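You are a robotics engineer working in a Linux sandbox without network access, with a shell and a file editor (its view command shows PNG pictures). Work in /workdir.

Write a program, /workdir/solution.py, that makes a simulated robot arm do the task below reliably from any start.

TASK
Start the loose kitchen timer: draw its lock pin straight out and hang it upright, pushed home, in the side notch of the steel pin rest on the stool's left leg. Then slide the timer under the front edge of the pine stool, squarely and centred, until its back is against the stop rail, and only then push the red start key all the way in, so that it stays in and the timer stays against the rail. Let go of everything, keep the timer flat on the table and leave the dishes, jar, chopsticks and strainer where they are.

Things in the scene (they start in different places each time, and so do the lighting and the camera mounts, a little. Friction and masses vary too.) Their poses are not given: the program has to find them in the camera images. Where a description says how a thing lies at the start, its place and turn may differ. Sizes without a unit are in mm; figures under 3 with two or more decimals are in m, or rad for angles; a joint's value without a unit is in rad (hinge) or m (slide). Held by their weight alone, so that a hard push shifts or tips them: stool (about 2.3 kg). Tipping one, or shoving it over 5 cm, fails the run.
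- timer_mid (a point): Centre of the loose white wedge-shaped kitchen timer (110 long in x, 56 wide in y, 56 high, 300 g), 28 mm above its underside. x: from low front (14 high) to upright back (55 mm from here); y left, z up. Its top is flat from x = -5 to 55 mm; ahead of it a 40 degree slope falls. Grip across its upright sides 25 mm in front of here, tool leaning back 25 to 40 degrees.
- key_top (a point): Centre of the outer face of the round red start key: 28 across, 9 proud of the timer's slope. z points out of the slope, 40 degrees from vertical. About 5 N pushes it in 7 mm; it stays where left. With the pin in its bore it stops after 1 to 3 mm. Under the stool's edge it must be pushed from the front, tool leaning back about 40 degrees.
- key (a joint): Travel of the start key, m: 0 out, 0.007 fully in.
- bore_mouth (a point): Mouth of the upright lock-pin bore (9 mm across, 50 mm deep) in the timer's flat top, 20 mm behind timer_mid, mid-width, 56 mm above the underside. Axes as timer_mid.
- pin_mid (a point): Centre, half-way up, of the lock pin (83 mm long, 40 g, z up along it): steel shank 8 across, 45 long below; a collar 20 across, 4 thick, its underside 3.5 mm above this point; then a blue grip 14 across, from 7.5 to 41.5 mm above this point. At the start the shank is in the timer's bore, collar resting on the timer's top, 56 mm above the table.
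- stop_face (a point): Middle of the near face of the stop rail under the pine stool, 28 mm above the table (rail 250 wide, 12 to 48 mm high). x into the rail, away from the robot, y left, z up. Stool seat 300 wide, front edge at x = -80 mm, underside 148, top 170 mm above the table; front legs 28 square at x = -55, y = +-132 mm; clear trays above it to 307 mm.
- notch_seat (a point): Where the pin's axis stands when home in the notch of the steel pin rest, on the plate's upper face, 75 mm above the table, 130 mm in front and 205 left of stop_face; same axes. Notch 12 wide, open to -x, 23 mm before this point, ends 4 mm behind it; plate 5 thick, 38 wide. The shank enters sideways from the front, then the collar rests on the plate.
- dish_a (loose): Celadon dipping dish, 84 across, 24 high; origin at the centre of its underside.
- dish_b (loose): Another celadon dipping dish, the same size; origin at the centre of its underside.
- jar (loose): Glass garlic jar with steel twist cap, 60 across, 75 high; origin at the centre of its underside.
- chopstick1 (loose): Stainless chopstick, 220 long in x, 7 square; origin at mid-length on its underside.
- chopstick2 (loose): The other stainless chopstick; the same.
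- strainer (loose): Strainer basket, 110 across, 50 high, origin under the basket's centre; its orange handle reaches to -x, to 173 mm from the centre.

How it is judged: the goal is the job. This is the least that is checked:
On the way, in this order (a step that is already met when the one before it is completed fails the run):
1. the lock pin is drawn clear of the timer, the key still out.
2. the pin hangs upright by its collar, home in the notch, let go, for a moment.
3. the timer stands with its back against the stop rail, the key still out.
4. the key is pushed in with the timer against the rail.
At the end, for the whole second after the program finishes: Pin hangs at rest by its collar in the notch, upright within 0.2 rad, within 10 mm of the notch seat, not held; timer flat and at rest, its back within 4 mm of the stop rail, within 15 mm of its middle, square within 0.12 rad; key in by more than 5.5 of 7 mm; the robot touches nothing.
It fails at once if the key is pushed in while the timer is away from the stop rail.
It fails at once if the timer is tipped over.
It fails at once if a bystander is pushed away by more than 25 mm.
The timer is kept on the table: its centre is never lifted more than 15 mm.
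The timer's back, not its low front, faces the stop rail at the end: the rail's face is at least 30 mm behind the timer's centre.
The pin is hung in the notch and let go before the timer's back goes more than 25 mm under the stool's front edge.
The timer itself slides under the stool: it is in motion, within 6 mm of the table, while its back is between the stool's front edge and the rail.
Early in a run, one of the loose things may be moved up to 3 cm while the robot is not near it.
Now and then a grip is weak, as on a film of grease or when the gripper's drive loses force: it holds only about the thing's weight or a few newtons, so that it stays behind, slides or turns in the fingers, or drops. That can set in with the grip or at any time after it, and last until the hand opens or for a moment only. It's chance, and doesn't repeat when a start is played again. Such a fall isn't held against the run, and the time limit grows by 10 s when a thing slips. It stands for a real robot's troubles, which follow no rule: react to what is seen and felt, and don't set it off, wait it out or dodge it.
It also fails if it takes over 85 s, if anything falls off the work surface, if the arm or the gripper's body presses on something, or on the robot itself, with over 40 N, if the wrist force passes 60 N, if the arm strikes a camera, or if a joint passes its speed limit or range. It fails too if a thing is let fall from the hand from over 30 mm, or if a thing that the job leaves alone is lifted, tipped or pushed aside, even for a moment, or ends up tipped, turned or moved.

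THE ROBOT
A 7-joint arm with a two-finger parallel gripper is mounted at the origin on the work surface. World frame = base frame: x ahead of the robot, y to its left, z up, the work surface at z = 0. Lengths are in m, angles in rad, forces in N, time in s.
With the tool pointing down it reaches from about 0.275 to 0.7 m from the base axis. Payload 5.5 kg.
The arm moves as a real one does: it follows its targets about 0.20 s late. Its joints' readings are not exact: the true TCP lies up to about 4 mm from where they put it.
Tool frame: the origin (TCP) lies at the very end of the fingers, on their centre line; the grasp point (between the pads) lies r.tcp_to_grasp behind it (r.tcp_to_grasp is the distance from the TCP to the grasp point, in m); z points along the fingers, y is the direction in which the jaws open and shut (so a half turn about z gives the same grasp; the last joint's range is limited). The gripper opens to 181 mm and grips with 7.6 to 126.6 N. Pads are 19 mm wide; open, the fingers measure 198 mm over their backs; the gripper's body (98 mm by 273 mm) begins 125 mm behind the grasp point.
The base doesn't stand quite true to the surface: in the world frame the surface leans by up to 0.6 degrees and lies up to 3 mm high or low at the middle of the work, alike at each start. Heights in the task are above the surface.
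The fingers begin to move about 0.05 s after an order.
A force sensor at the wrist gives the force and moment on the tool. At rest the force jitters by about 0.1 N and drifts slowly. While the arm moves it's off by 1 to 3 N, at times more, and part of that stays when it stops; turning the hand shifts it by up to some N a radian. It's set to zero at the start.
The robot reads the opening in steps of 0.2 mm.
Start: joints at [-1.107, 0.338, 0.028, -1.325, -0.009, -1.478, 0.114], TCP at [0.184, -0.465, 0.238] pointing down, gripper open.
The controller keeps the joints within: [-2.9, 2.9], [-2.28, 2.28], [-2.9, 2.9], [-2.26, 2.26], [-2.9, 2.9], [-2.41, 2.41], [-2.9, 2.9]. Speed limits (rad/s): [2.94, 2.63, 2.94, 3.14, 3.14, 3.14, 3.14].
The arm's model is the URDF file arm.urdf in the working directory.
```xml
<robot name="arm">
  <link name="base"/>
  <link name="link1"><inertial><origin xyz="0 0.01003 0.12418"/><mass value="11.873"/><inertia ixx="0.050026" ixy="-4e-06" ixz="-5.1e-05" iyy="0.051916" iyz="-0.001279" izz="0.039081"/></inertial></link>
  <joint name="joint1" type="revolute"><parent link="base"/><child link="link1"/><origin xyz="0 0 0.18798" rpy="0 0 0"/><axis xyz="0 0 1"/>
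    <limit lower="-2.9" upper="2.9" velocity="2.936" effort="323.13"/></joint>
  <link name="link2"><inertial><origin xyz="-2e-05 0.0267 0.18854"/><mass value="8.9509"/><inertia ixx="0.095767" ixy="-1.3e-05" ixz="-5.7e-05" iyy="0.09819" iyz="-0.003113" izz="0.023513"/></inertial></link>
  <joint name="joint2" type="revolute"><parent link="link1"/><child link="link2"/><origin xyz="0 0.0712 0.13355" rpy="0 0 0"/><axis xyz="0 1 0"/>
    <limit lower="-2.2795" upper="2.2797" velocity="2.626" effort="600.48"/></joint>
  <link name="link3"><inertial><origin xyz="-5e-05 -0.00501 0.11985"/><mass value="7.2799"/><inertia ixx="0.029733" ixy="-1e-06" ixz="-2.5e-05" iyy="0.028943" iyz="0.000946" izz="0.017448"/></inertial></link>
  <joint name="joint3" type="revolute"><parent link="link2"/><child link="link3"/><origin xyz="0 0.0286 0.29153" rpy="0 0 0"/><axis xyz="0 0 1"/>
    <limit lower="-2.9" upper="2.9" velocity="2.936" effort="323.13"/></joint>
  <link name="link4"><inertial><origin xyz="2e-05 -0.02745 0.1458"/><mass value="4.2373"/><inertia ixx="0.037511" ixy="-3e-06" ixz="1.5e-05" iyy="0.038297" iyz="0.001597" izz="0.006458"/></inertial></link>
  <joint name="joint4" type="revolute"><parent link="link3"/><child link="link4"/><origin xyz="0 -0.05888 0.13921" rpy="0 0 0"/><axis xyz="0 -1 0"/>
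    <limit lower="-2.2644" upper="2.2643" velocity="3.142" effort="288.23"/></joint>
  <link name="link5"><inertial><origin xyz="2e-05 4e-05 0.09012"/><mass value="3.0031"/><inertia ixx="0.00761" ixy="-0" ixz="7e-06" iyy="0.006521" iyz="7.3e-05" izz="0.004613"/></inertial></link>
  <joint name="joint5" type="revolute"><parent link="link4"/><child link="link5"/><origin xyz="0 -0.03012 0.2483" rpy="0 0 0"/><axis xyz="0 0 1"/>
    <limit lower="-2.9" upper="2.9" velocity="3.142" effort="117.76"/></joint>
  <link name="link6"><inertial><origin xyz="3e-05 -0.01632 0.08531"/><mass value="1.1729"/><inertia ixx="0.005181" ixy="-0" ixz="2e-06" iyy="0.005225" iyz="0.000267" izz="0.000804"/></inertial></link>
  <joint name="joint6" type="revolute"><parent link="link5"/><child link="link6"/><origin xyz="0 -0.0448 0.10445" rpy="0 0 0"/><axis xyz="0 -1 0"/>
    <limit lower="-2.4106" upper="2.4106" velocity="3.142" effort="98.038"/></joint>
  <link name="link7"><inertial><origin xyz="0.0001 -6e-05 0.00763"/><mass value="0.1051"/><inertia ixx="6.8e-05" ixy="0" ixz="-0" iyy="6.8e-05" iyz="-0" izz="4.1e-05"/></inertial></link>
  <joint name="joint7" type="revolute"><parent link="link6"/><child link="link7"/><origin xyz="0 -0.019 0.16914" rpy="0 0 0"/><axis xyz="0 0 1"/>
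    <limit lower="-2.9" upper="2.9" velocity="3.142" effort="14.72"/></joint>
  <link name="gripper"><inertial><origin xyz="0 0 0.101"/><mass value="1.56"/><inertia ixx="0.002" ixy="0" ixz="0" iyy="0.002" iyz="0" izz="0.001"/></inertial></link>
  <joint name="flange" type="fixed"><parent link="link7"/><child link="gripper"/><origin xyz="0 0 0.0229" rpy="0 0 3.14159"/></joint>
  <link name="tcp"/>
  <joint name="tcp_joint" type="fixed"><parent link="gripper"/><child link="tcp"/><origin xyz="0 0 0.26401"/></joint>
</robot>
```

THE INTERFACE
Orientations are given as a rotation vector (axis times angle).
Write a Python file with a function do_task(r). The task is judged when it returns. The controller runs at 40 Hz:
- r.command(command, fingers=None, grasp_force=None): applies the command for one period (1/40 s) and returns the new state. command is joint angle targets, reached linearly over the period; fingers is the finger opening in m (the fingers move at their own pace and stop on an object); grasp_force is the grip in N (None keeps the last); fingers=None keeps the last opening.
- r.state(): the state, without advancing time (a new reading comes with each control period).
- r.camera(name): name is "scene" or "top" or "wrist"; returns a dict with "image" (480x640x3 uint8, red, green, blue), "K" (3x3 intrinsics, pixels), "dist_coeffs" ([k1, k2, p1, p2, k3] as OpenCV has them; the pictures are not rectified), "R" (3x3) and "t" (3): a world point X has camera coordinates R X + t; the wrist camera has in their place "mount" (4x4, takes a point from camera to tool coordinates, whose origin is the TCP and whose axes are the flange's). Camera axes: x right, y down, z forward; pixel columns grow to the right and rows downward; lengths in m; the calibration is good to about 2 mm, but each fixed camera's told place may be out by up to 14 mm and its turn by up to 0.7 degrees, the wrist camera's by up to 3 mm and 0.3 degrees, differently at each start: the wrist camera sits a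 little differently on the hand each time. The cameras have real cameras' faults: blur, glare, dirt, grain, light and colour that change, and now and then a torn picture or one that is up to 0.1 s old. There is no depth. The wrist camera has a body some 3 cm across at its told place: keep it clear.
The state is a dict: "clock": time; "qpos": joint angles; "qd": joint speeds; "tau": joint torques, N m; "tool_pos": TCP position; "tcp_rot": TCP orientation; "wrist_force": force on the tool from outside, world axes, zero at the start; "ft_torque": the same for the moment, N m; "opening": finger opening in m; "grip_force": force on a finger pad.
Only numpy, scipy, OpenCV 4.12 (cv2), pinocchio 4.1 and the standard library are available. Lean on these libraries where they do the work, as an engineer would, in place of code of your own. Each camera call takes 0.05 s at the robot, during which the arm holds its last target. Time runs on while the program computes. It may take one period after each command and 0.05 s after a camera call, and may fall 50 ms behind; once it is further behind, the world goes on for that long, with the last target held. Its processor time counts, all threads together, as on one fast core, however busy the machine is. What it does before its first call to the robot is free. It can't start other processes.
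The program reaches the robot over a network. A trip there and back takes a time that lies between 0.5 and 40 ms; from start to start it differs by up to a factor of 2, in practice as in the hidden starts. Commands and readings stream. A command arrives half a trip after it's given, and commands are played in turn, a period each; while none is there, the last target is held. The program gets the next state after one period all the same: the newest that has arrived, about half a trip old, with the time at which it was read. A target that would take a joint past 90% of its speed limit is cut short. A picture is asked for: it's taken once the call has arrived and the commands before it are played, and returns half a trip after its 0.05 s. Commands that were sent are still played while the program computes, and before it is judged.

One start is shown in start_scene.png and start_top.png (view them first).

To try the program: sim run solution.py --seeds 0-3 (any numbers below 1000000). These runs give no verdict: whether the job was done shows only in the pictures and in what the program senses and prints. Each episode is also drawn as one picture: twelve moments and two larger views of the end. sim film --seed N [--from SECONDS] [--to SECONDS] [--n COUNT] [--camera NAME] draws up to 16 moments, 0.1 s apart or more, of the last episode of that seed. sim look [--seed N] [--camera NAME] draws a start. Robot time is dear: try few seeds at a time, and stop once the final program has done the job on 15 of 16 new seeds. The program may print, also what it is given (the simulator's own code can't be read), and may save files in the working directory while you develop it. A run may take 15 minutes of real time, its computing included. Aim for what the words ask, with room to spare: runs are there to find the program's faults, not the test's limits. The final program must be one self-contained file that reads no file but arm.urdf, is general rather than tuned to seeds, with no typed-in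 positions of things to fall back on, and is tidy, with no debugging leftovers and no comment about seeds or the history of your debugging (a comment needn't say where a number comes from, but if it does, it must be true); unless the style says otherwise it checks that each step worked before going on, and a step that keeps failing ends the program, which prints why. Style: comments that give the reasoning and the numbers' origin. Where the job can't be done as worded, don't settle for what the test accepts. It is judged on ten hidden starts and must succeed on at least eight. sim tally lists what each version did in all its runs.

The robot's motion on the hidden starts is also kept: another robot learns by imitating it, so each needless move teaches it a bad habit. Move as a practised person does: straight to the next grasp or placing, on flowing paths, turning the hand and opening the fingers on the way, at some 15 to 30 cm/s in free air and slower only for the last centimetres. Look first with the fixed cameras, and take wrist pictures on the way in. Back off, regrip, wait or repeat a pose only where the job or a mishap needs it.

View /workdir/start_scene.png

View /workdir/start_top.png

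```bash
cd /workdir; ls -la; sim --help; cat arm.urdf | head -5; nproc; python -V
```

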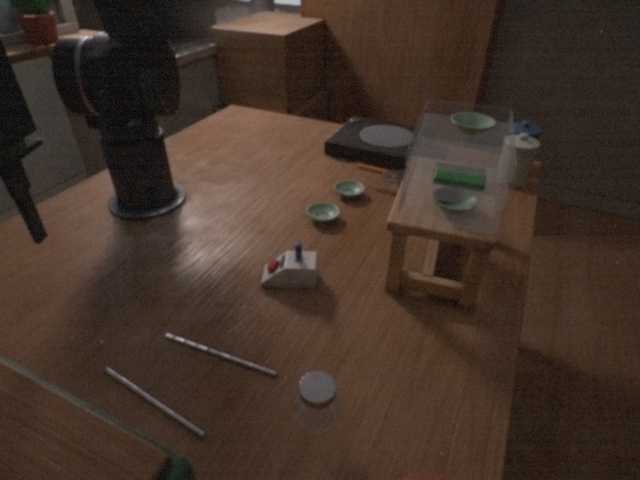

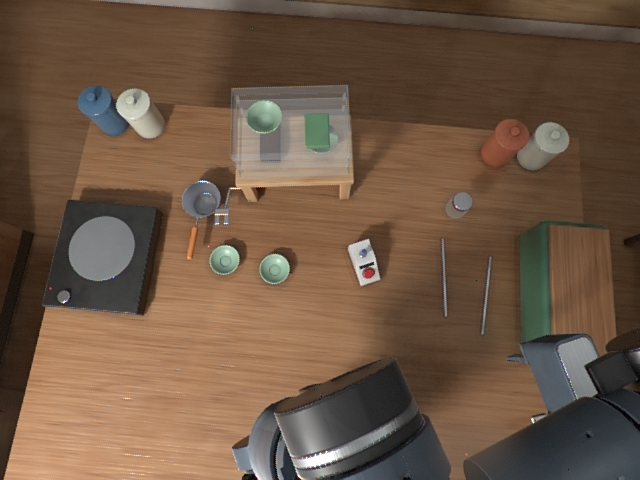

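```text
total 828
drwxr-xr-x  3 agent agent   4096 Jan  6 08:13 .
drwxr-xr-x 23 root  root    4096 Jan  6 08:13 ..
-rw-r--r--  1 agent agent   3493 Jan  1  1970 arm.urdf
drwxr-xr-x  2 agent agent   4096 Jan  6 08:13 pics
-rw-r--r--  1 agent agent 443446 Jan  1  1970 start_scene.png
-rw-r--r--  1 agent agent 384398 Jan  1  1970 start_top.png
usage: sim [-h] {run,look,film,tally} ...

positional arguments:
  {run,look,film,tally}

options:
  -h, --help            show this help message and exit
<robot name="arm">
  <link name="base"/>
  <link name="link1"><inertial><origin xyz="0 0.01003 0.12418"/><mass value="11.873"/><inertia ixx="0.050026" ixy="-4e-06" ixz="-5.1e-05" iyy="0.051916" iyz="-0.001279" izz="0.039081"/></inertial></link>
  <joint name="joint1" type="revolute"><parent link="base"/><child link="link1"/><origin xyz="0 0 0.18798" rpy="0 0 0"/><axis xyz="0 0 1"/>
    <limit lower="-2.9" upper="2.9" velocity="2.936" effort="323.13"/></joint>
4
Python 3.13.15
```

```bash
cd /workdir; for c in run look film tally; do sim $c --help; done; ls pics; python -c "import matplotlib" ; pip list 2>/dev/null
```

```text
usage: sim run [-h] [--seeds SEEDS] [--film] program

positional arguments:
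  program

options:
  -h, --help     show this help message and exit
  --seeds SEEDS
  --film
usage: sim look [-h] [--seed SEED] [--camera CAMERA]

options:
  -h, --help       show this help message and exit
  --seed SEED
  --camera CAMERA
usage: sim film [-h] [--seed SEED] [--from START] [--to STOP] [--n N]
                [--camera CAMERA]

options:
  -h, --help       show this help message and exit
  --seed SEED
  --from START
  --to STOP
  --n N
  --camera CAMERA
usage: sim tally [-h] [program]

positional arguments:
  program

options:
  -h, --help  show this help message and exit
Traceback (most recent call last):
  File "<string>", line 1, in <module>
    import matplotlib
ModuleNotFoundError: No module named 'matplotlib'
```

```bash
cd /workdir; mkdir -p d; cat > probe.py <<'E'
import numpy as np, pickle, time, os, glob
def do_task(r):
    s=r.state(); print(s, r.tcp_to_grasp, [a for a in dir(r) if a[0]!='_'])
    out={'s':s}
    for n in ['scene','top','wrist']:
        out[n]=[r.camera(n) for _ in range(3)]
        print(n,{k:v for k,v in out[n][0].items() if k!='image'})
    print(r.state()['clock'])
    pickle.dump(out,open('d/probe_%d.pkl'%len(glob.glob('d/probe_*')),'wb'))
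E
time sim run probe.py --seeds 0; ls pics d; for s in 1 2 3; do sim look --seed $s; done
```

```text
seed 0: ran (1.96 s)
  peaks (forces smoothed over 0.04 s; joint_speed as a share of its limit): {'wrist_N': 0.06, 'joint_speed': 0.0}
  printed:
    {'clock': 0.0, 'qpos': array([-1.10720756,  0.33867734,  0.02809312, -1.32553593, -0.00920615,
           -1.47851309,  0.11411117]), 'qd': array([-0.00095008, -0.00028239, -0.00052653, -0.00074988,  0.00039962,
            0.00258201,  0.00044878]), 'tau': array([ 9.34148123e-02, -7.20993470e+01, -3.29477112e+00,  2.56810430e+01,
           -2.33401676e+00, -3.23816243e-02,  5.97674669e-02]), 'tool_pos': array([ 0.18391367, -0.4646378 ,  0.23805076]), 'tcp_rot': array([-2.59770251e+00,  1.76569638e+00,  1.27787435e-03]), 'wrist_force': array([0., 0., 0.]), 'ft_torque': array([-0.00288043, -0.00186317, -0.00433262]), 'grip_force': 0.0, 'opening': 0.180776} 0.0115 ['PlanningError', 'camera', 'command', 'state', 'tcp_to_grasp']
    scene {'K': array([[429.8,   0. , 320.5],
           [  0. , 429.6, 239.9],
           [  0. ,   0. ,   1. ]]), 'dist_coeffs': array([-0.028 ,  0.0185,  0.    ,  0.    ,  0.    ]), 'R': array([[ 0.91773231,  0.39719306, -0.00225403],
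           [ 0.23710236, -0.55237079, -0.79916768],
           [-0.31866892,  0.73288756, -0.60110393]]), 't': array([-0.45743489, -0.07770636,  1.16925702])}
    top {'K': array([[431.4       ,   0.        , 329.14666667],
           [  0.        , 430.93333333, 240.1       ],
           [  0.        ,   0.        ,   1.        ]]), 'dist_coeffs': array([-5.457e-02,  6.415e-02,  2.800e-04, -1.000e-05, -2.073e-02]), 'R': array([[-0.03122385, -0.99951104,  0.00165873],
           [-0.97799388,  0.03020909, -0.20643493],
           [ 0.20628389, -0.00806792, -0.97845892]]), 't': array([-0.03117458,  0.53540219,  1.1096738 ])}
    wrist {'K': array([[486.50666667,   0.        , 318.75333333],
           [  0.        , 486.50666667, 234.54      ],
           [  0.        ,   0.        ,   1.        ]]), 'dist_coeffs': array([0., 0., 0., 0., 0.]), 'mount': array([[ 4.11954872e-05, -9.75357680e-01, -2.20629541e-01,
             7.92006239e-02],
           [ 9.99999684e-01,  2.15337729e-04, -7.65245818e-04,
            -2.09073618e-02],
           [ 7.93898250e-04, -2.20629440e-01,  9.75357381e-01,
            -2.43389791e-01],
           [ 0.00000000e+00,  0.00000000e+00,  0.00000000e+00,
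             1.00000000e+00]])}
    0.65
1 run
d:
probe_0.pkl

pics:
picture: /workdir/pics/look_1.png
picture: /workdir/pics/look_2.png
picture: /workdir/pics/look_3.png

real	0m6.307s
user	0m0.026s
sys	0m0.007s
```

View /workdir/pics/look_1.png

```bash
cd /workdir; for s in 1 2 3 4 5 6 7 8 9 10 11 12; do sim look --seed $s --camera top; done; ls pics; python -c "
import cv2;print(cv2.imread('pics/look_1.png').shape)"
```

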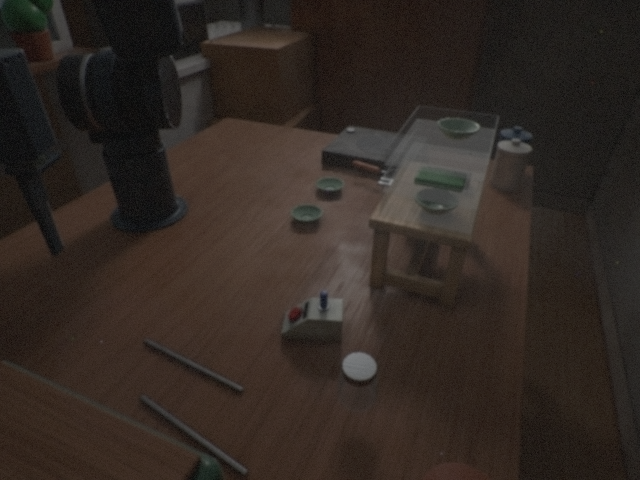

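```text
picture: /workdir/pics/look_4.png
picture: /workdir/pics/look_5.png
picture: /workdir/pics/look_6.png
picture: /workdir/pics/look_7.png
picture: /workdir/pics/look_8.png
picture: /workdir/pics/look_9.png
picture: /workdir/pics/look_10.png
picture: /workdir/pics/look_11.png
picture: /workdir/pics/look_12.png
picture: /workdir/pics/look_13.png
picture: /workdir/pics/look_14.png
picture: /workdir/pics/look_15.png
look_1.png
look_10.png
look_11.png
look_12.png
look_13.png
look_14.png
look_15.png
look_2.png
look_3.png
look_4.png
look_5.png
look_6.png
look_7.png
look_8.png
look_9.png
(480, 640, 3)
```

```bash
cd /workdir; python -c "
import cv2,numpy as np
I=[cv2.imread('pics/look_%d.png'%i)[40:360,120:560] for i in range(4,16)]
cv2.imwrite('d/m.png',np.vstack([np.hstack(I[i:i+4]) for i in (0,4,8)]))
a=cv2.imread('start_top.png')[150:300,170:400]
cv2.imwrite('d/z.png',cv2.resize(a,None,fx=6,fy=6,interpolation=cv2.INTER_CUBIC))"
```

View /workdir/d/m.png

View /workdir/d/z.png

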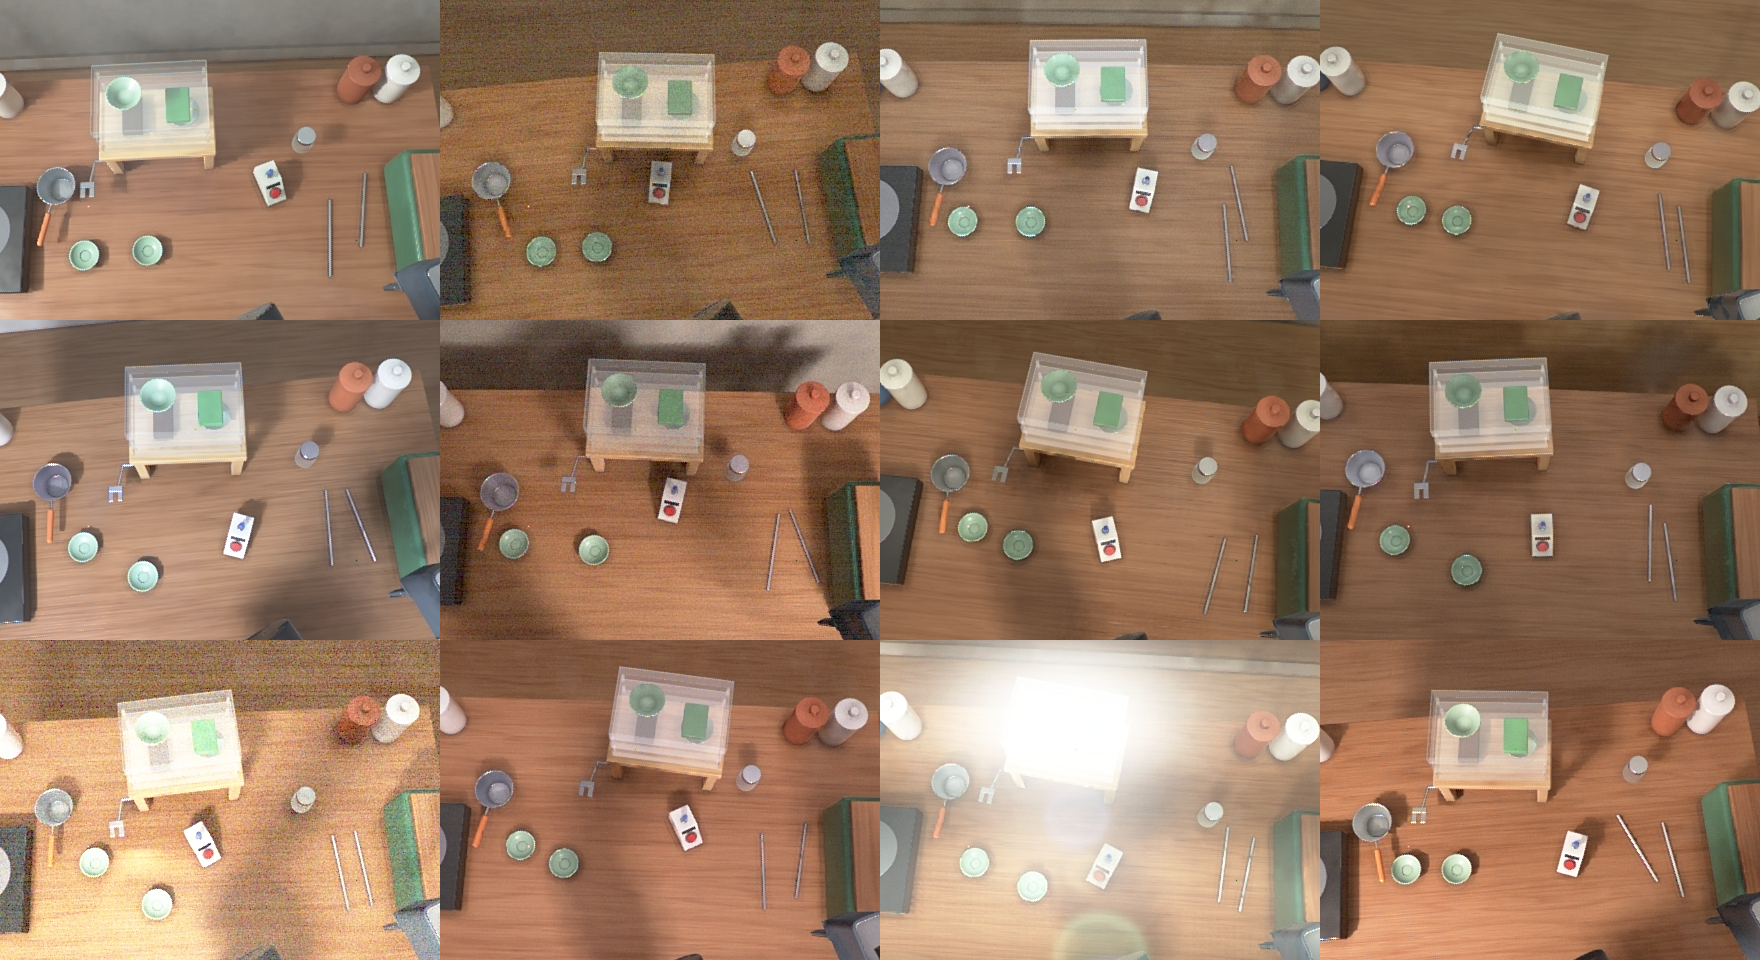

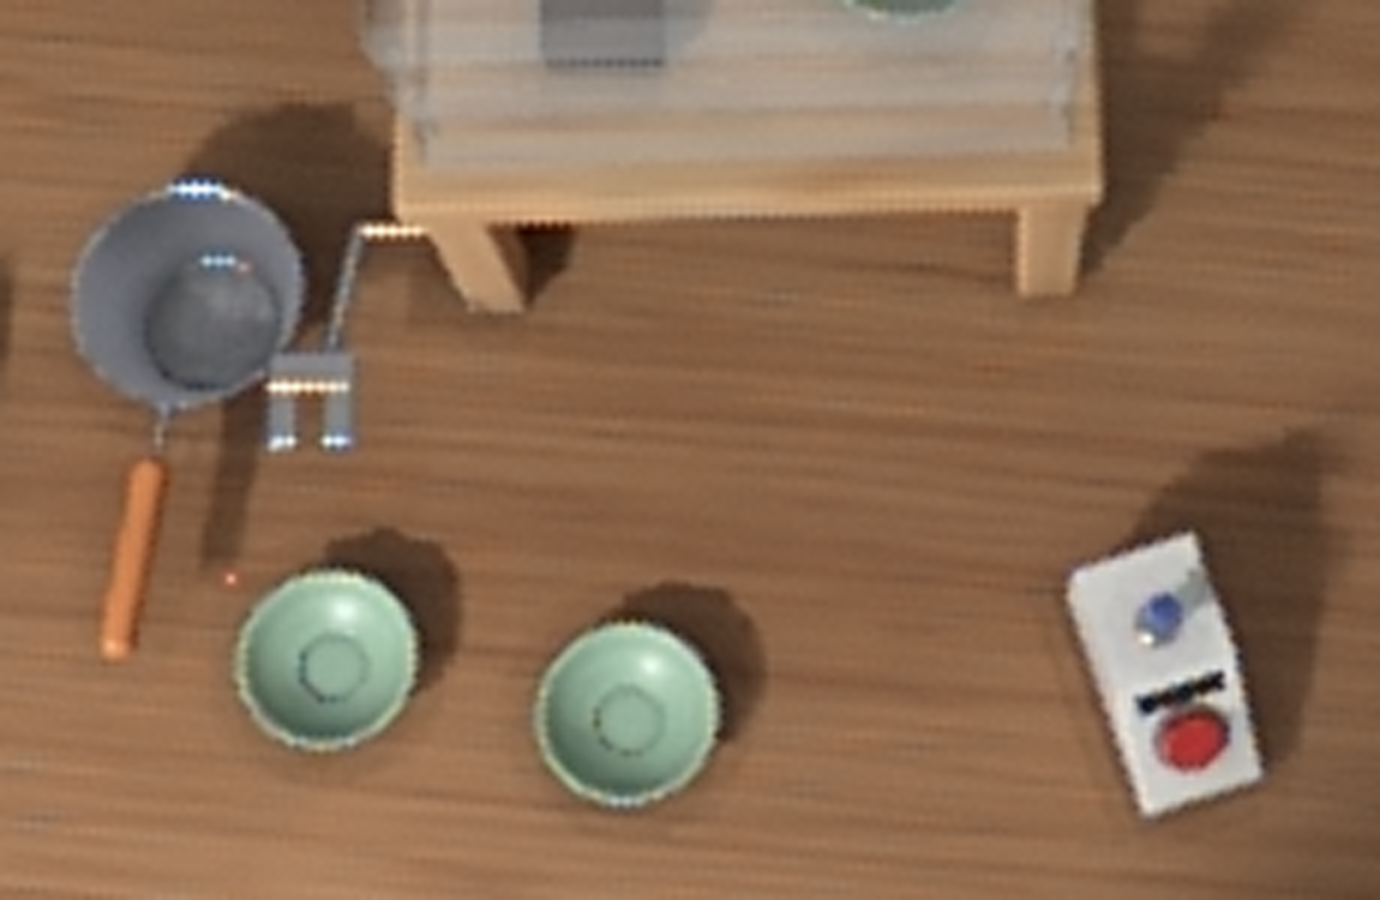

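```bash
cd /workdir; cat > a1.py <<'E'
import pickle,numpy as np,cv2
d=pickle.load(open('d/probe_0.pkl','rb'))
cv2.imwrite('d/m.png',np.hstack([d[n][0]['image'][...,::-1] for n in ['scene','top','wrist']]))
c=d['top'][0]
def bp(u,v,z):
    x=cv2.undistortPoints(np.array([[[u,v]]],float),c['K'],c['dist_coeffs'])[0,0]
    o=-c['R'].T@c['t'];dd=c['R'].T@np.r_[x,1];return o+dd*(z-o[2])/dd[2]
print(-c['R'].T@c['t'],bp(364,262,.04),bp(221,220,.075),bp(252,202,0),bp(344,199,0))
E
python a1.py
```

View /workdir/d/m.png

```text
[ 0.29373886 -0.03838059  1.19634766] [ 0.47387406 -0.1404962   0.04      ] [0.59446292 0.24151093 0.075     ] [0.66560075 0.17134851 0.        ] [ 0.66628657 -0.09501673  0.        ]
```

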